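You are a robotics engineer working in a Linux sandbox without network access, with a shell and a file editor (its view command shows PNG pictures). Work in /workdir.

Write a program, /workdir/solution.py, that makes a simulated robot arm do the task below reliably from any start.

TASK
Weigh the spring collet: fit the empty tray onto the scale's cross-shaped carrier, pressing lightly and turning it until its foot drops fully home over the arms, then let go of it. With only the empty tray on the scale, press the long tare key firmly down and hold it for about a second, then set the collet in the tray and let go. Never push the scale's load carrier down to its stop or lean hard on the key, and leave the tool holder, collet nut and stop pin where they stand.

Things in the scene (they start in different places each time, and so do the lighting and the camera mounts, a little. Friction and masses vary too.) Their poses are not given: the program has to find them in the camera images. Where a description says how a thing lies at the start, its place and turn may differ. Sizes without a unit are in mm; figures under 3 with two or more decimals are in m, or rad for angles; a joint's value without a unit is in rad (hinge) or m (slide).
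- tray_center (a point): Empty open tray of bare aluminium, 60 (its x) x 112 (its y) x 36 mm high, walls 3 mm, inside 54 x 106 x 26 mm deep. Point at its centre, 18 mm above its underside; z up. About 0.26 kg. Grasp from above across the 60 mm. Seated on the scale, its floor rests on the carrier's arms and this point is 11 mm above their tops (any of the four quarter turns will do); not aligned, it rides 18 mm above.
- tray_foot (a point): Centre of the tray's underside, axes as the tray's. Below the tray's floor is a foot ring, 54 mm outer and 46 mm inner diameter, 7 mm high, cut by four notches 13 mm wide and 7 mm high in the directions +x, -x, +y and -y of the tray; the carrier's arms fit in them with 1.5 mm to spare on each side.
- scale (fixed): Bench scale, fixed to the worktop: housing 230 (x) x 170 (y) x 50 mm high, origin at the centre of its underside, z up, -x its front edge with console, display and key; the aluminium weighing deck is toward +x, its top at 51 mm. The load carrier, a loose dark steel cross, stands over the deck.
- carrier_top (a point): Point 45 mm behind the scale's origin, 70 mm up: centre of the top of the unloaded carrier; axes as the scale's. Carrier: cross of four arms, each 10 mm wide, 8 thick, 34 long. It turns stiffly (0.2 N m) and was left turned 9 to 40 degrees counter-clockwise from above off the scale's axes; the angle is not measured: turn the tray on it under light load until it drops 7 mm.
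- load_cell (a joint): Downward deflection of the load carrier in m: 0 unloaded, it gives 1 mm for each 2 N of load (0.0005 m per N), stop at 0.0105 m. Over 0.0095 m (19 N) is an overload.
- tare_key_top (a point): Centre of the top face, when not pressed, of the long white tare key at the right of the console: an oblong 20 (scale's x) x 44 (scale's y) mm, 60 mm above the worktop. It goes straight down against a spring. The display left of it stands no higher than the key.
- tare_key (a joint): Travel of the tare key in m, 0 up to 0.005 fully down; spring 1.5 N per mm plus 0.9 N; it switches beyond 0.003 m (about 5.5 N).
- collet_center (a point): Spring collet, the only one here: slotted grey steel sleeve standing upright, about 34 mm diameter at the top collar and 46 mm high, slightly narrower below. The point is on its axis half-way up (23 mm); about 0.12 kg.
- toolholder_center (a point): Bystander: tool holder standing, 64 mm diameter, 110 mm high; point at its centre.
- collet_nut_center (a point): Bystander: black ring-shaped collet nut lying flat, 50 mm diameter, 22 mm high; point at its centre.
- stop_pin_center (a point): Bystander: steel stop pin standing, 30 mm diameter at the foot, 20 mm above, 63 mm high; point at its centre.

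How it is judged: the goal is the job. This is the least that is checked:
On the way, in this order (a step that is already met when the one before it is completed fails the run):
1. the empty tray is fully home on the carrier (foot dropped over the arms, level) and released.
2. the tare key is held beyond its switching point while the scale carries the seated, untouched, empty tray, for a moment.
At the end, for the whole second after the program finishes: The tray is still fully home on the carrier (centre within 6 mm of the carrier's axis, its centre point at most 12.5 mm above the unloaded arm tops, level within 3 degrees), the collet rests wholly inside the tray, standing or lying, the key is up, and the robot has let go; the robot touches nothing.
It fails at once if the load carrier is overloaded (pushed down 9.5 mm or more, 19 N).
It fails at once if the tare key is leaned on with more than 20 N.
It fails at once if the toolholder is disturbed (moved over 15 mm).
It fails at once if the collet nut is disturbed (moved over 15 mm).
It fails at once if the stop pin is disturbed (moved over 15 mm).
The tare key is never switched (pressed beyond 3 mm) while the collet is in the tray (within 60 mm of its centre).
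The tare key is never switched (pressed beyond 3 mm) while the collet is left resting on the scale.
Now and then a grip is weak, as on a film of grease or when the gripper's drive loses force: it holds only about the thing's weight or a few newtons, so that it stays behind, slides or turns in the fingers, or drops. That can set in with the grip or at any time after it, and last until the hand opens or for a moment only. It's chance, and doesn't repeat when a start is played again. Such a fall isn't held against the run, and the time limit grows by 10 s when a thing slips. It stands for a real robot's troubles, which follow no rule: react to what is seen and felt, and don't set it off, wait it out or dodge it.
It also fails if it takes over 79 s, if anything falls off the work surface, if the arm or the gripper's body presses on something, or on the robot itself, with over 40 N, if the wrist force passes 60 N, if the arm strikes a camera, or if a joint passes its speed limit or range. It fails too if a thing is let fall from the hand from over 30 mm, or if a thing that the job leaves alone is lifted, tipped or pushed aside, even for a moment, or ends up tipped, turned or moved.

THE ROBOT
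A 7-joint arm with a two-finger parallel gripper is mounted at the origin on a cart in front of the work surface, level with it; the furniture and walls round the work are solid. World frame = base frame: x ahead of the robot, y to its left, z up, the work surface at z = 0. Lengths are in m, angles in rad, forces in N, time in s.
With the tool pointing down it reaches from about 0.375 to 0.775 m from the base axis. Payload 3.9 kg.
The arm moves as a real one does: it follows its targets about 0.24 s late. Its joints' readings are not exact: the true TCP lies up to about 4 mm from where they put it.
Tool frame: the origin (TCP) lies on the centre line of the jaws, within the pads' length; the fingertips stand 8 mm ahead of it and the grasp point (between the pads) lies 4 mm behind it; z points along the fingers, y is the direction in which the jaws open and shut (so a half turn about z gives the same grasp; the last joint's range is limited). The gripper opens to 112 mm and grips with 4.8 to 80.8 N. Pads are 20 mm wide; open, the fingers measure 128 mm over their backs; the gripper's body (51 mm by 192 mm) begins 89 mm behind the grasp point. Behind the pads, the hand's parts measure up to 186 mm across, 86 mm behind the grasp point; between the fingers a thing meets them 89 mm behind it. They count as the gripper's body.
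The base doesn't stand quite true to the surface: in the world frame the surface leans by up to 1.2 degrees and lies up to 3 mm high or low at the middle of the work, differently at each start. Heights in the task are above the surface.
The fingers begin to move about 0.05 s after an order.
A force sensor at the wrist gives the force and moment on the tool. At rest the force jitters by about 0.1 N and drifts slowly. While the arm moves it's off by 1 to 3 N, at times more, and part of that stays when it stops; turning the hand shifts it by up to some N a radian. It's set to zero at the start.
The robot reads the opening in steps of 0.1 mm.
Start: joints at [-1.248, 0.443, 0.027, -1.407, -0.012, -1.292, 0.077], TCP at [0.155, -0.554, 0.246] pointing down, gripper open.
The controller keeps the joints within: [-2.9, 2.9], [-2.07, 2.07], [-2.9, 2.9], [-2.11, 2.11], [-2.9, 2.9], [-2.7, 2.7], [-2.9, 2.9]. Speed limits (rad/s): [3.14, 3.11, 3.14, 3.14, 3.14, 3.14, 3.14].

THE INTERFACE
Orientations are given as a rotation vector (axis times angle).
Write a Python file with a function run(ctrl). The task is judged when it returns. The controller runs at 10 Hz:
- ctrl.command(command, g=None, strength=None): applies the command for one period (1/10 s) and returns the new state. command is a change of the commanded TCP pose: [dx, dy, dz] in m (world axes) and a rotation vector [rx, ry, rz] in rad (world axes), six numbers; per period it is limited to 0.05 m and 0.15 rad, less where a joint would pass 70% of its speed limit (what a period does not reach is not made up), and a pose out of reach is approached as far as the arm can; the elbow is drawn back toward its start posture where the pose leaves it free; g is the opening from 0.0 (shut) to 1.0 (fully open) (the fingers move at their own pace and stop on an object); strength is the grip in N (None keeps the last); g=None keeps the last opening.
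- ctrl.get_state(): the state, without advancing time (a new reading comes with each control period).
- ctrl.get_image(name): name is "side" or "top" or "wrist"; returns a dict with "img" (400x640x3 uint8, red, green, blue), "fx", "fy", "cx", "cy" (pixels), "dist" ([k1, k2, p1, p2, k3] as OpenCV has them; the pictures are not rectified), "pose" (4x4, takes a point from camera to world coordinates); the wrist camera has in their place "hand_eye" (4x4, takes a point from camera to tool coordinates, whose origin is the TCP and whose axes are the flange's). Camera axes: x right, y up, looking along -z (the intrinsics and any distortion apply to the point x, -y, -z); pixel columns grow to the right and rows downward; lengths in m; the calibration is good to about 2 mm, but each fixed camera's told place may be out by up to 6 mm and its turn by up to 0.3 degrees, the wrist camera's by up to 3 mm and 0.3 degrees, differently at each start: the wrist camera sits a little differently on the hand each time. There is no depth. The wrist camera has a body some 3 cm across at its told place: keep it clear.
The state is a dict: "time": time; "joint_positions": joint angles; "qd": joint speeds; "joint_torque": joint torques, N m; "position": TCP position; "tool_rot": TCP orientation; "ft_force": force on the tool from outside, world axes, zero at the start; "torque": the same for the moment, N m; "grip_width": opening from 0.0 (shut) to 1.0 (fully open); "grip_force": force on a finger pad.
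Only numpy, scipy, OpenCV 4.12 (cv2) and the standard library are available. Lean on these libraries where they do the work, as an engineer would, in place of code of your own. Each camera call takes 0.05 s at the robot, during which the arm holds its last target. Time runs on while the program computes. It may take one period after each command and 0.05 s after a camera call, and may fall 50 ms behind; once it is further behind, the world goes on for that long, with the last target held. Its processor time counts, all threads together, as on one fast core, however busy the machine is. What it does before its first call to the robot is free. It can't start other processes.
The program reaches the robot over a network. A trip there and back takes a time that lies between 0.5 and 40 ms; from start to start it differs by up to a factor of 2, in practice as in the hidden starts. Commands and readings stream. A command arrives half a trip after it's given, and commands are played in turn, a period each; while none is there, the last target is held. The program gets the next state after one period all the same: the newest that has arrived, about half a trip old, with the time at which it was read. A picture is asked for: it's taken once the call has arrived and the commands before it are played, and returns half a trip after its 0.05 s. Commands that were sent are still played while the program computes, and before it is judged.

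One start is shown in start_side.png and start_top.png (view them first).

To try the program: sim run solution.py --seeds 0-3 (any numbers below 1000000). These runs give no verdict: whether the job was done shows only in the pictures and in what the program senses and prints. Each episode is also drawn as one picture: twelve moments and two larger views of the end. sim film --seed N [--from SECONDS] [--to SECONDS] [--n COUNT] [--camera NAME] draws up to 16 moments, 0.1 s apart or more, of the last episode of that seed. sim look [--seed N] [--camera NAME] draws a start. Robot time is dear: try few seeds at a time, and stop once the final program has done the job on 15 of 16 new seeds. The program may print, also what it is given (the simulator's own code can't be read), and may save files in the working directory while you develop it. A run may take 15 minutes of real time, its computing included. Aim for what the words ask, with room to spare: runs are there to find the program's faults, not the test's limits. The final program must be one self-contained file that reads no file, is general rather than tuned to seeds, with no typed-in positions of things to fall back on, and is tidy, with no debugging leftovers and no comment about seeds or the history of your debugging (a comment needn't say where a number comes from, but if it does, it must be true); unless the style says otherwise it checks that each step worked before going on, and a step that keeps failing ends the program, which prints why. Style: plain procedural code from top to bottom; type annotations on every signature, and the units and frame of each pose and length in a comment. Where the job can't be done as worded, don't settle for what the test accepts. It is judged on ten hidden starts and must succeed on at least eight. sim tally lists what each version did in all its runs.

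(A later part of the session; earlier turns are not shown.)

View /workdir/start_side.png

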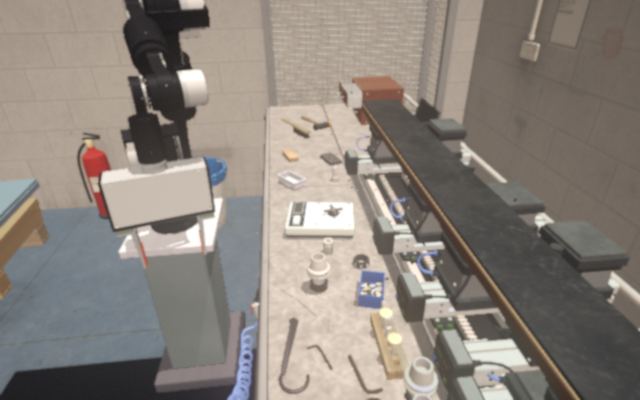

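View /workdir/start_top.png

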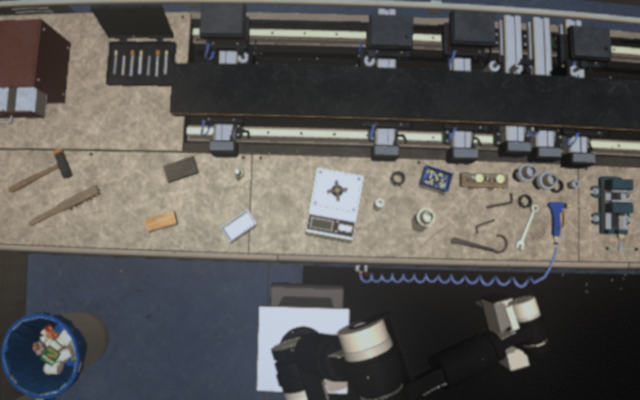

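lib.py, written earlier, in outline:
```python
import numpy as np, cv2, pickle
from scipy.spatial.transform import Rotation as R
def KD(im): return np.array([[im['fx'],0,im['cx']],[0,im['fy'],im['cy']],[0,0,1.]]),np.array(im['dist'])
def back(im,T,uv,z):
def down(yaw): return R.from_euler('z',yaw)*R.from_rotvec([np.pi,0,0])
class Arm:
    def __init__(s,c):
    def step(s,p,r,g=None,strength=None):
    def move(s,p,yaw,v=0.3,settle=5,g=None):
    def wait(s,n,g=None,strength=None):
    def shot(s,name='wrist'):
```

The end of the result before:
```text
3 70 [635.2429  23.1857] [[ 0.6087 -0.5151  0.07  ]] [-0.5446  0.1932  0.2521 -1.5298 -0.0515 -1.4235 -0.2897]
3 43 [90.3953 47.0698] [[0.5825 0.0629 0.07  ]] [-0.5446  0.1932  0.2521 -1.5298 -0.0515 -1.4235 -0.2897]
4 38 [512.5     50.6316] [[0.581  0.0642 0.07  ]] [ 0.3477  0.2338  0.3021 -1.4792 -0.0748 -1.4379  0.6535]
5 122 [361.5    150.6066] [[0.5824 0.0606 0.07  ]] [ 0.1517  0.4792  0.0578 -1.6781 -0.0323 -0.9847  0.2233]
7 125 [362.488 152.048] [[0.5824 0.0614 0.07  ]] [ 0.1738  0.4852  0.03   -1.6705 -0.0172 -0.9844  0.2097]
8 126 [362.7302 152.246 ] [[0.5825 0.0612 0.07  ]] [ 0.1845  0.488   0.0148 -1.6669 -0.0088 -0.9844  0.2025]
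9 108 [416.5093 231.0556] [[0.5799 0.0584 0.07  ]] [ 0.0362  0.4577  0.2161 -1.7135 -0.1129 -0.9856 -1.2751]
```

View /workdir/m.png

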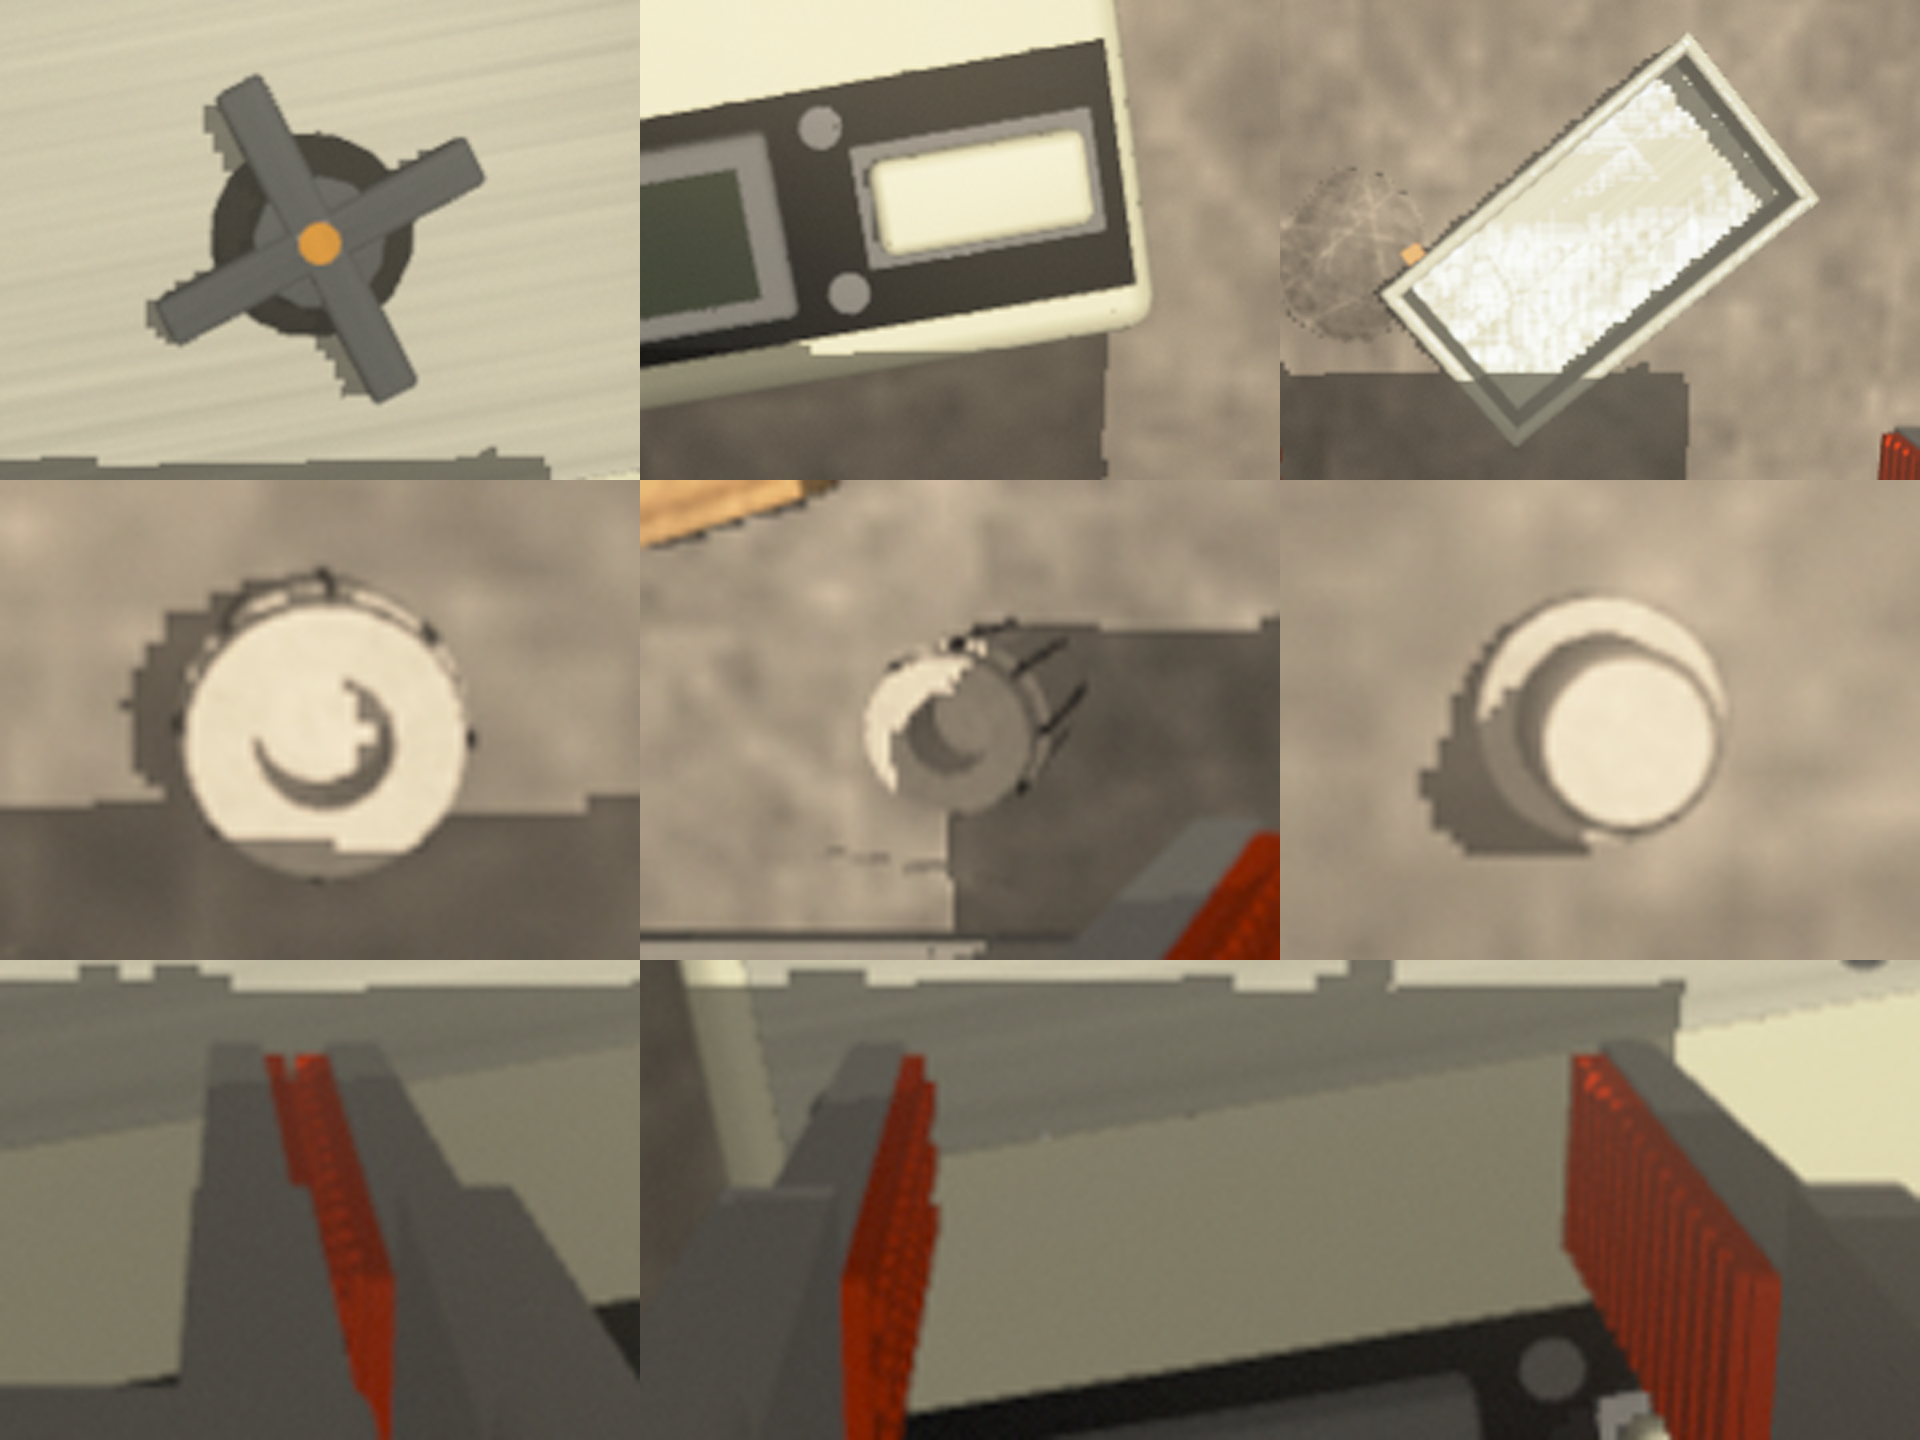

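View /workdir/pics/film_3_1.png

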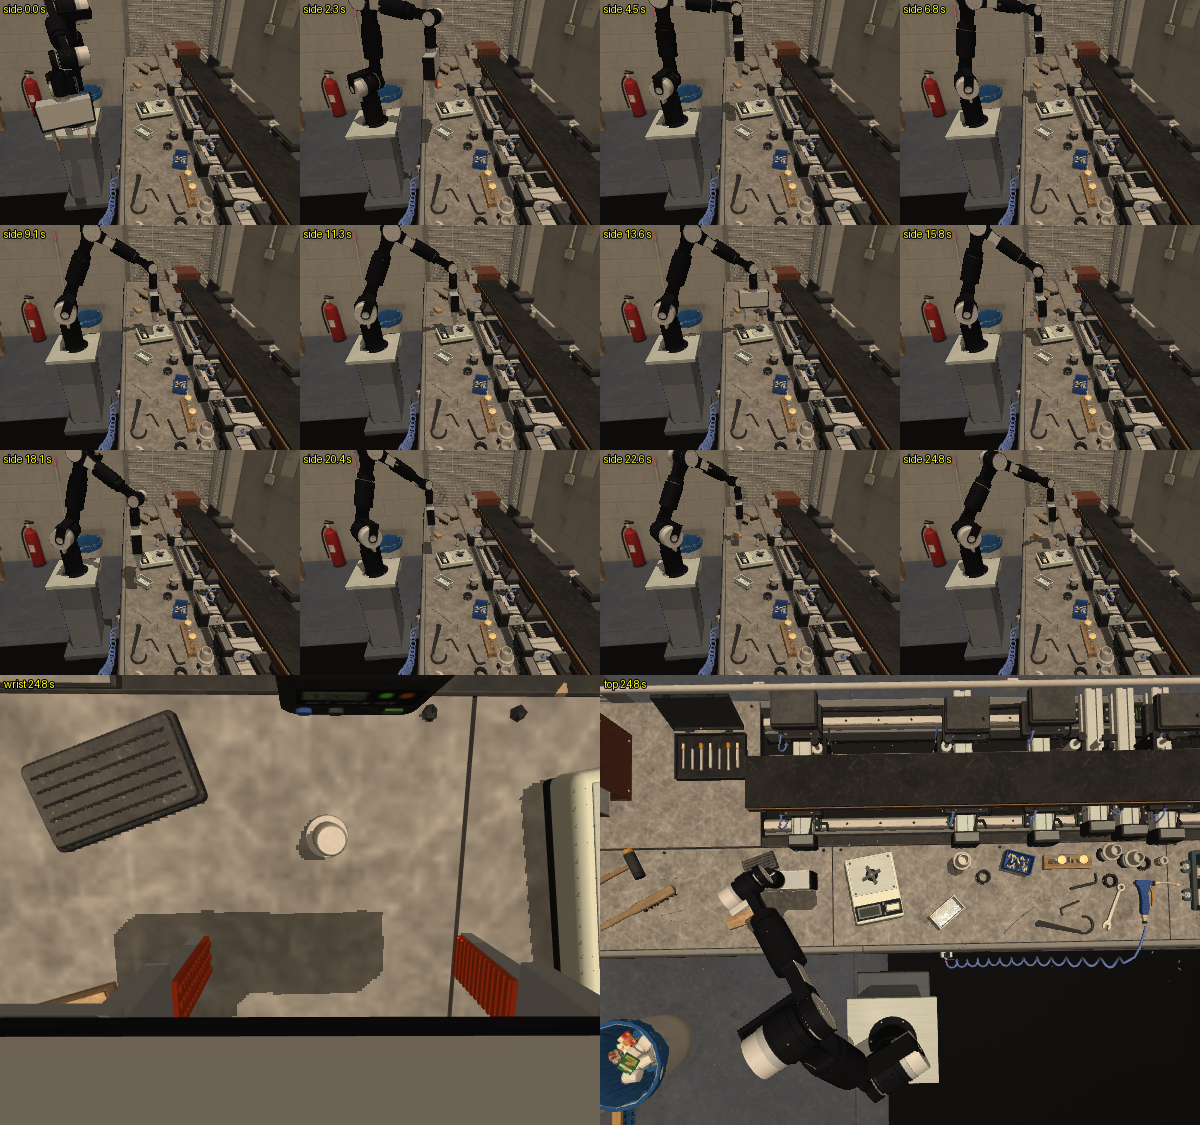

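```bash
cd /workdir; mkdir -p looks; for s in $(seq 0 47); do f=$(sim look --seed $s --camera top | awk '{print $2}'); cp $f looks/top_$s.png; done; python3 -c "
import cv2,numpy as np
for b in (0,24):
  c=[]
  for i in range(b,b+24):
    x=cv2.resize(cv2.imread(f'looks/top_{i}.png')[135:275,160:480],None,fx=1.55,fy=1.55,interpolation=cv2.INTER_CUBIC);cv2.putText(x,str(i),(5,20),0,.7,(0,255,255),2);c.append(x)
  cv2.imwrite(f'm{b}.png',np.vstack([np.hstack(c[i:i+4]) for i in range(0,24,4)]))
"
```

View /workdir/m0.png

View /workdir/m24.png

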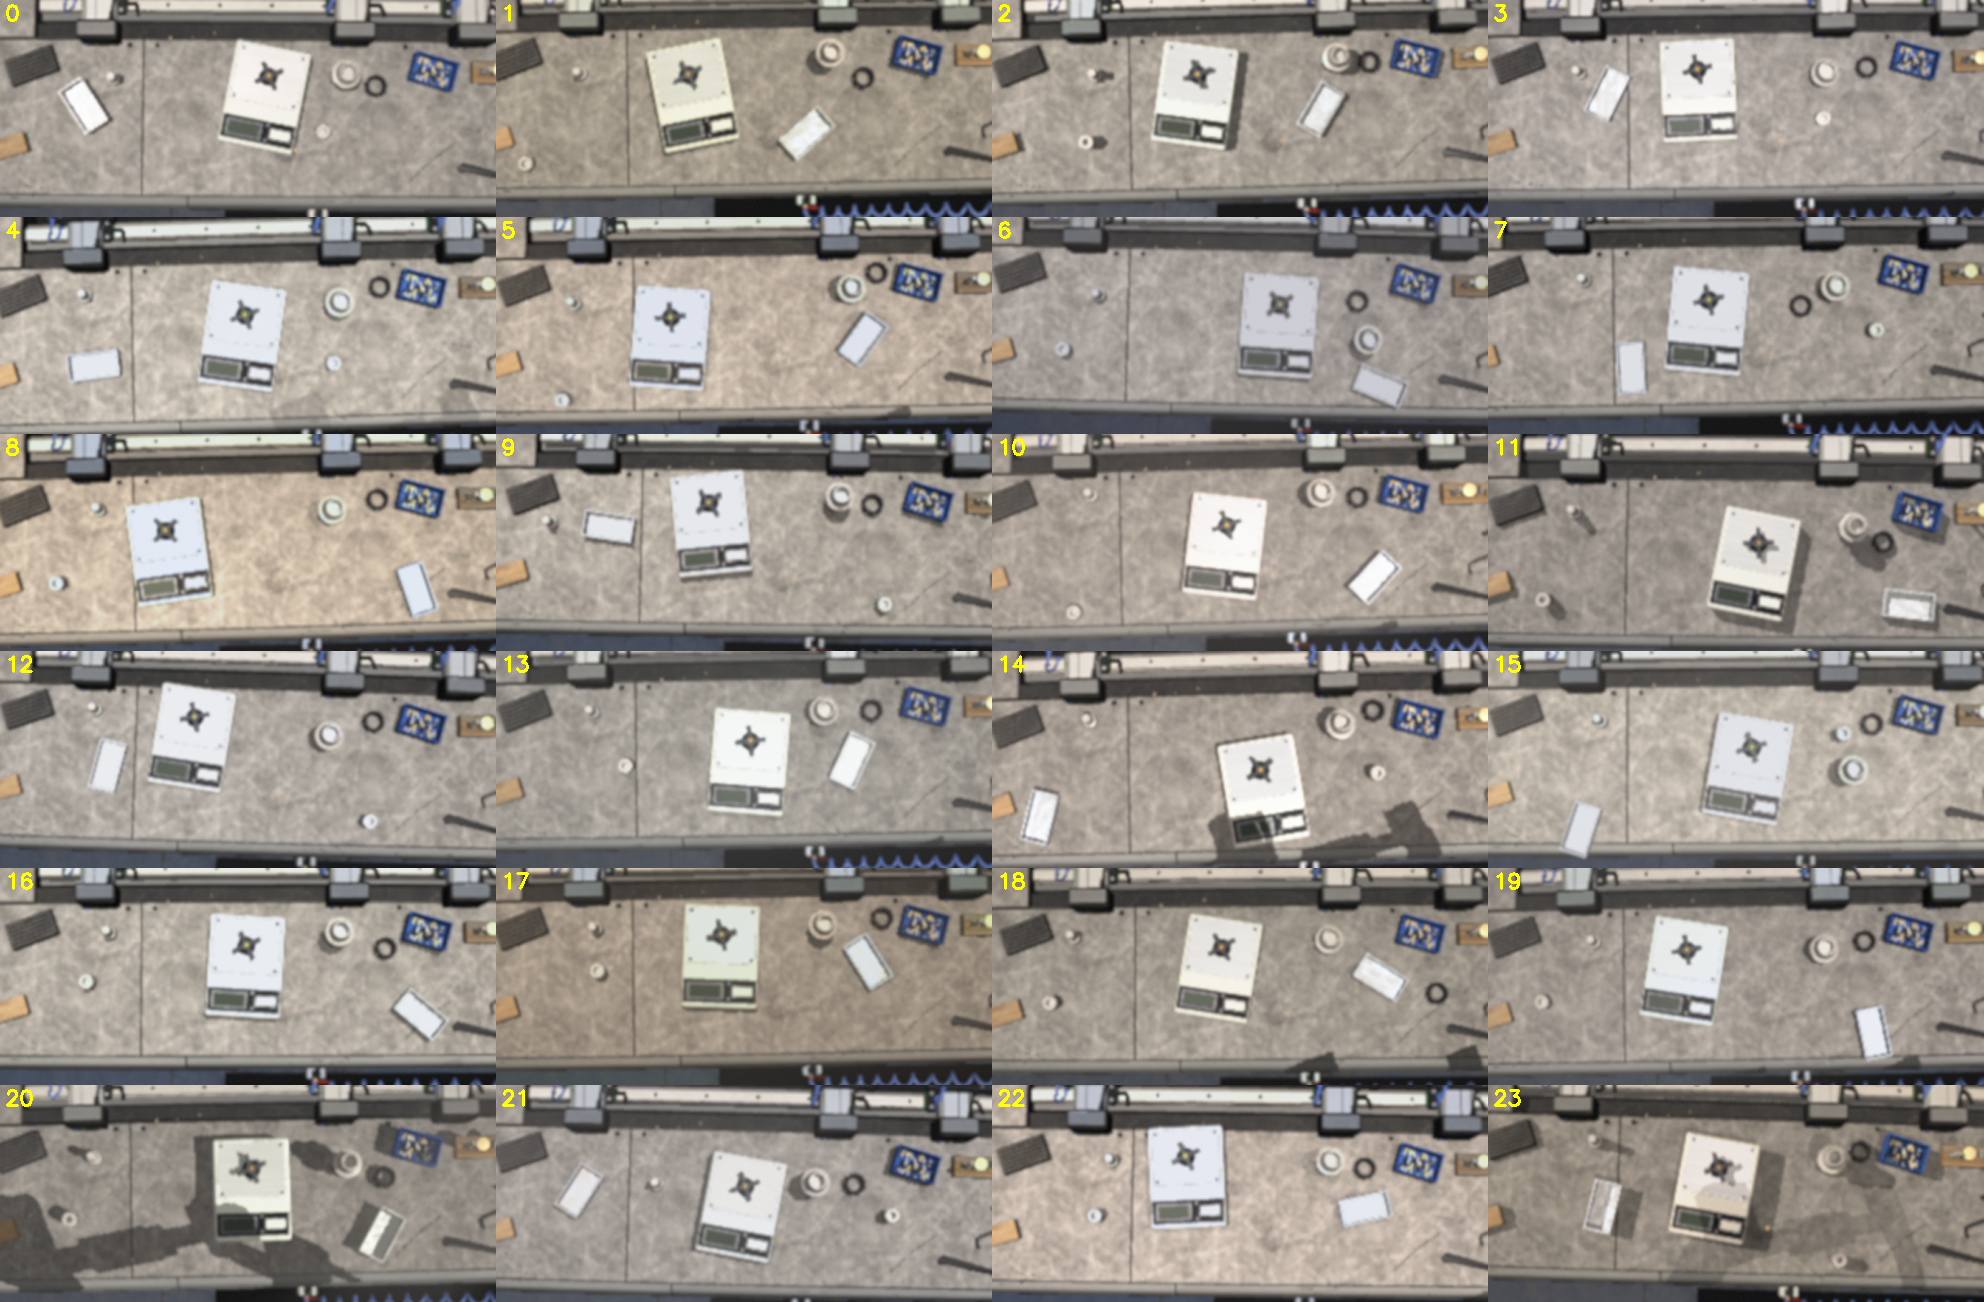

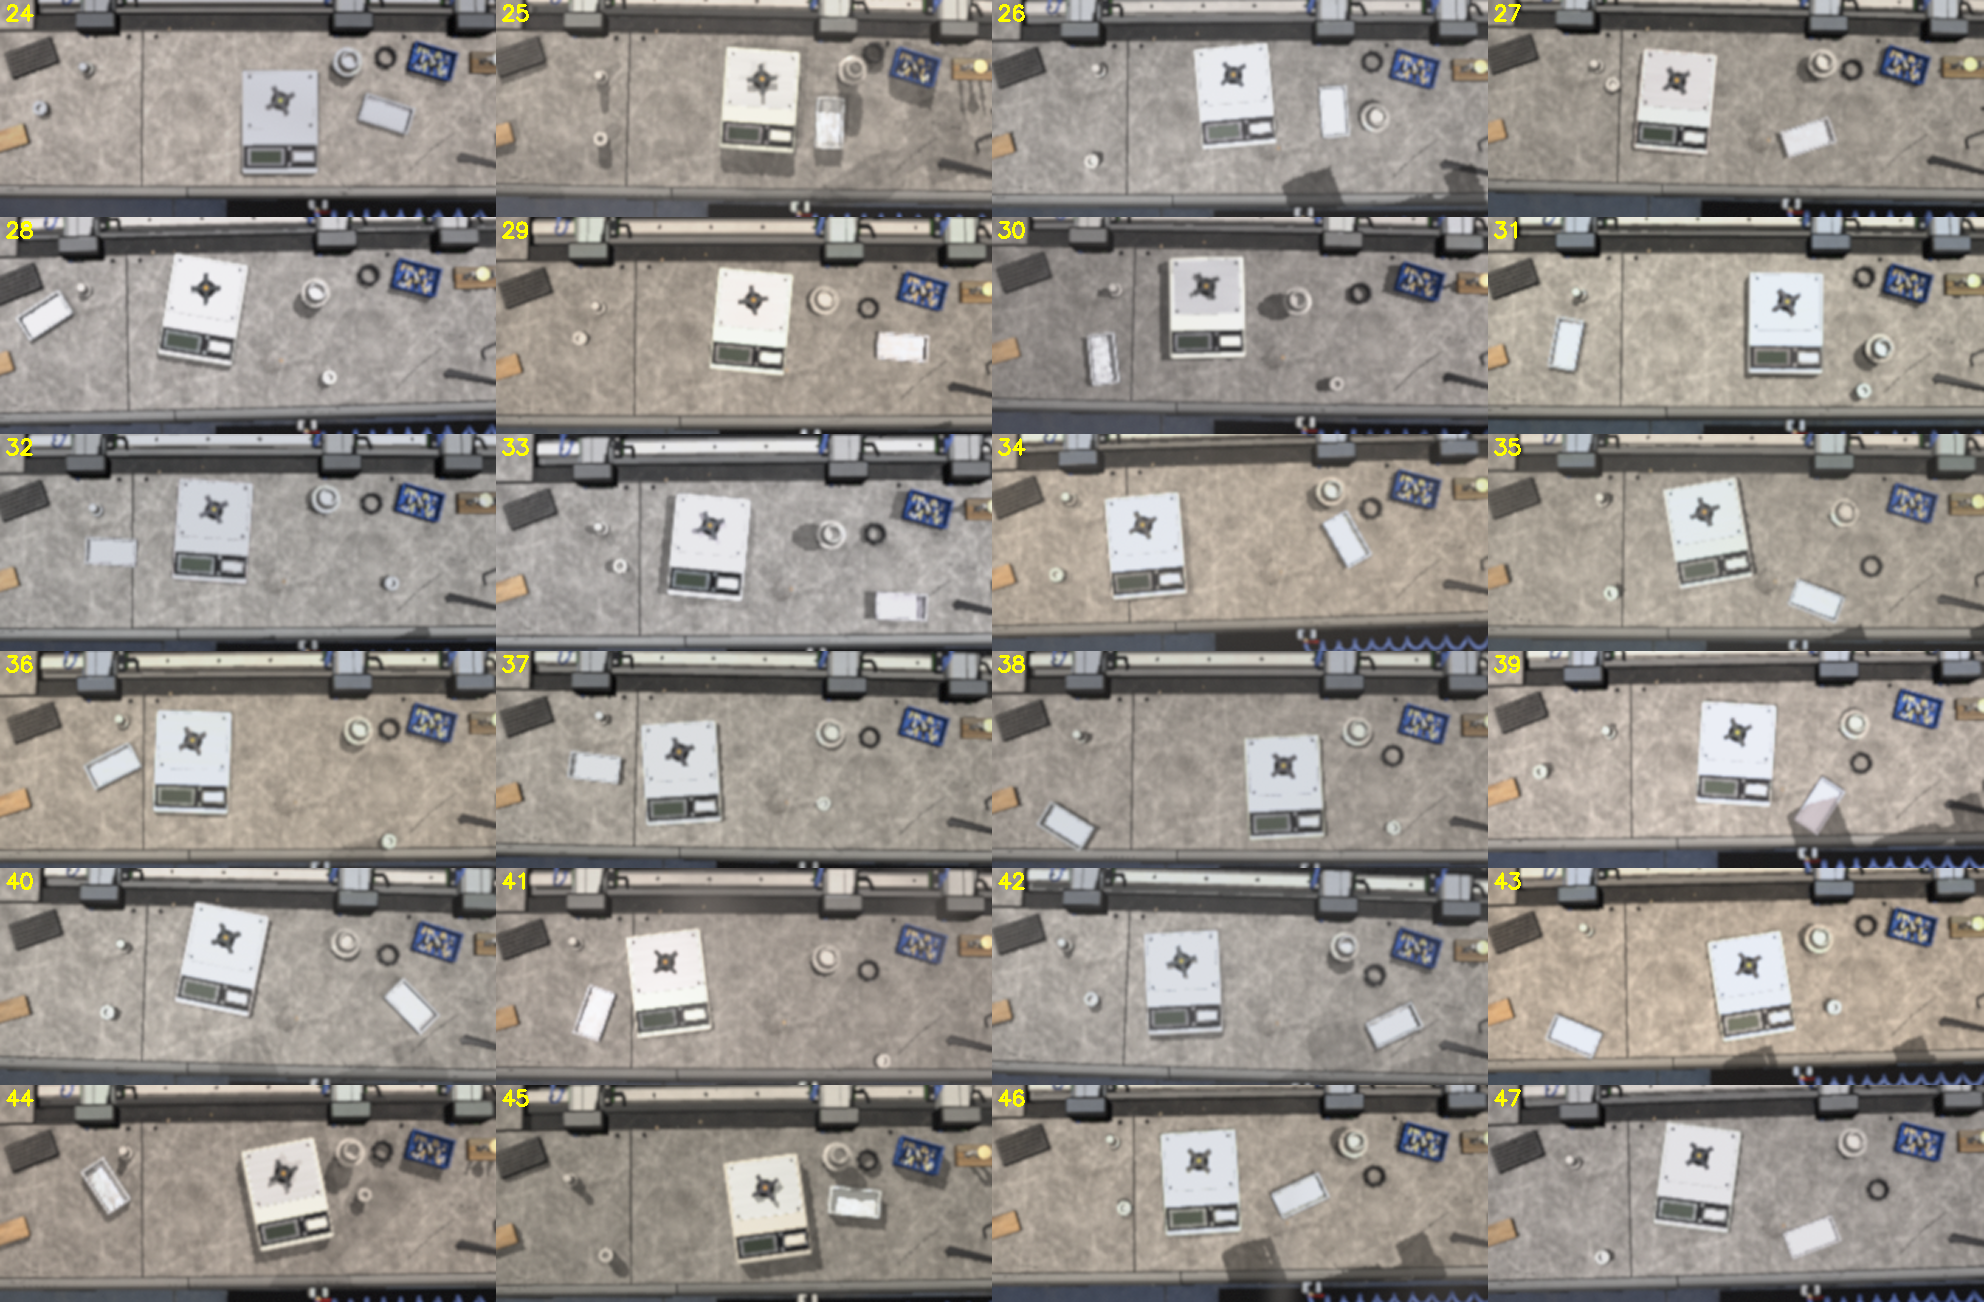

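```bash
cd /workdir; cat > probe2.py <<'E'
import os
def run(ctrl):
    a=Arm(ctrl)
    for y in (-0.27,0.03,0.33):
        a.move([0.49,y,0.38],0,v=0.46,g=0.0); a.shot()
    k=len([f for f in os.listdir('d') if f.startswith('sv')])
    a.save('d/sv_%.6f.pkl'%a.shots[0]['fx'])
    print(a.shots[0]['fx'],a.shots[0]['hand_eye'][:3,3],a.log[-1]['position'],a.log[-1]['joint_positions'])
E
cat lib.py probe2.py > pr.py; for s in 0 6 11 20 23 25 27 28 39 44; do sim run pr.py --seeds $s | grep -v drawn; mv d/sv_*.pkl d/survey_$s.pkl; done; python3 -c "
from lib import *
for nm,ss in (('m0',(0,6,11,20,23)),('m24',(25,27,28,39,44))):
  cv2.imwrite(nm+'.png',np.vstack([np.hstack([x['img'][:320,:,::-1] for x in pickle.load(open(f'd/survey_{s}.pkl','rb'))[1][::-1]]) for s in ss]))
"
```

View /workdir/m0.png

View /workdir/m24.png

```text
seed 0: ran (6.78 s)
  peaks (forces smoothed over 0.04 s; joint_speed as a share of its limit): {'wrist_N': 1.34, 'joint_speed': 0.25}
  printed:
    399.21439167330726 [ 0.0676 -0.0175 -0.1826] [0.4905 0.3285 0.3813] [ 0.4286  0.394   0.3708 -1.1292 -0.1423 -1.6391  0.7638]
1 run
seed 6: ran (6.79 s)
  peaks (forces smoothed over 0.04 s; joint_speed as a share of its limit): {'wrist_N': 1.34, 'joint_speed': 0.25}
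  printed:
    399.21439167330726 [ 0.0676 -0.0175 -0.1826] [0.4906 0.3285 0.3813] [ 0.4286  0.3942  0.3707 -1.1288 -0.1423 -1.6393  0.7638]
1 run
seed 11: ran (6.76 s)
  peaks (forces smoothed over 0.04 s; joint_speed as a share of its limit): {'wrist_N': 1.34, 'joint_speed': 0.25}
  printed:
    399.21439167330726 [ 0.0676 -0.0175 -0.1826] [0.4906 0.3284 0.3814] [ 0.4292  0.3941  0.3699 -1.1287 -0.1423 -1.6393  0.7638]
1 run
seed 20: ran (6.78 s)
  peaks (forces smoothed over 0.04 s; joint_speed as a share of its limit): {'wrist_N': 1.34, 'joint_speed': 0.25}
  printed:
    399.21439167330726 [ 0.0676 -0.0175 -0.1826] [0.4905 0.3285 0.3813] [ 0.4286  0.394   0.3708 -1.129  -0.1423 -1.6392  0.7639]
1 run
seed 23: ran (6.76 s)
  peaks (forces smoothed over 0.04 s; joint_speed as a share of its limit): {'wrist_N': 1.34, 'joint_speed': 0.25}
  printed:
    399.21439167330726 [ 0.0676 -0.0175 -0.1826] [0.4906 0.3285 0.3813] [ 0.4293  0.3942  0.3699 -1.1287 -0.1423 -1.6393  0.7638]
1 run
seed 25: ran (6.79 s)
  peaks (forces smoothed over 0.04 s; joint_speed as a share of its limit): {'wrist_N': 1.33, 'joint_speed': 0.25}
  printed:
    399.21439167330726 [ 0.0676 -0.0175 -0.1826] [0.4906 0.3285 0.3814] [ 0.4286  0.394   0.3707 -1.1289 -0.1424 -1.6392  0.7638]
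1 run
seed 27: ran (6.76 s)
  peaks (forces smoothed over 0.04 s; joint_speed as a share of its limit): {'wrist_N': 1.33, 'joint_speed': 0.25}
  printed:
    399.21439167330726 [ 0.0676 -0.0175 -0.1826] [0.4905 0.3285 0.3813] [ 0.4293  0.3941  0.37   -1.1289 -0.1424 -1.6393  0.7639]
1 run
seed 28: ran (6.76 s)
  peaks (forces smoothed over 0.04 s; joint_speed as a share of its limit): {'wrist_N': 1.34, 'joint_speed': 0.25}
  printed:
    399.21439167330726 [ 0.0676 -0.0175 -0.1826] [0.4906 0.3285 0.3813] [ 0.4293  0.3942  0.3699 -1.1286 -0.1424 -1.6394  0.7638]
1 run
seed 39: ran (6.76 s)
  peaks (forces smoothed over 0.04 s; joint_speed as a share of its limit): {'wrist_N': 1.33, 'joint_speed': 0.25}
  printed:
    399.21439167330726 [ 0.0676 -0.0175 -0.1826] [0.4905 0.3284 0.3813] [ 0.4293  0.3942  0.3699 -1.1289 -0.1423 -1.6393  0.7639]
1 run
seed 44: ran (6.76 s)
  peaks (forces smoothed over 0.04 s; joint_speed as a share of its limit): {'wrist_N': 1.34, 'joint_speed': 0.25}
  printed:
    399.21439167330726 [ 0.0676 -0.0175 -0.1826] [0.4906 0.3285 0.3813] [ 0.4292  0.3943  0.3699 -1.1285 -0.1423 -1.6394  0.7638]
1 run
```

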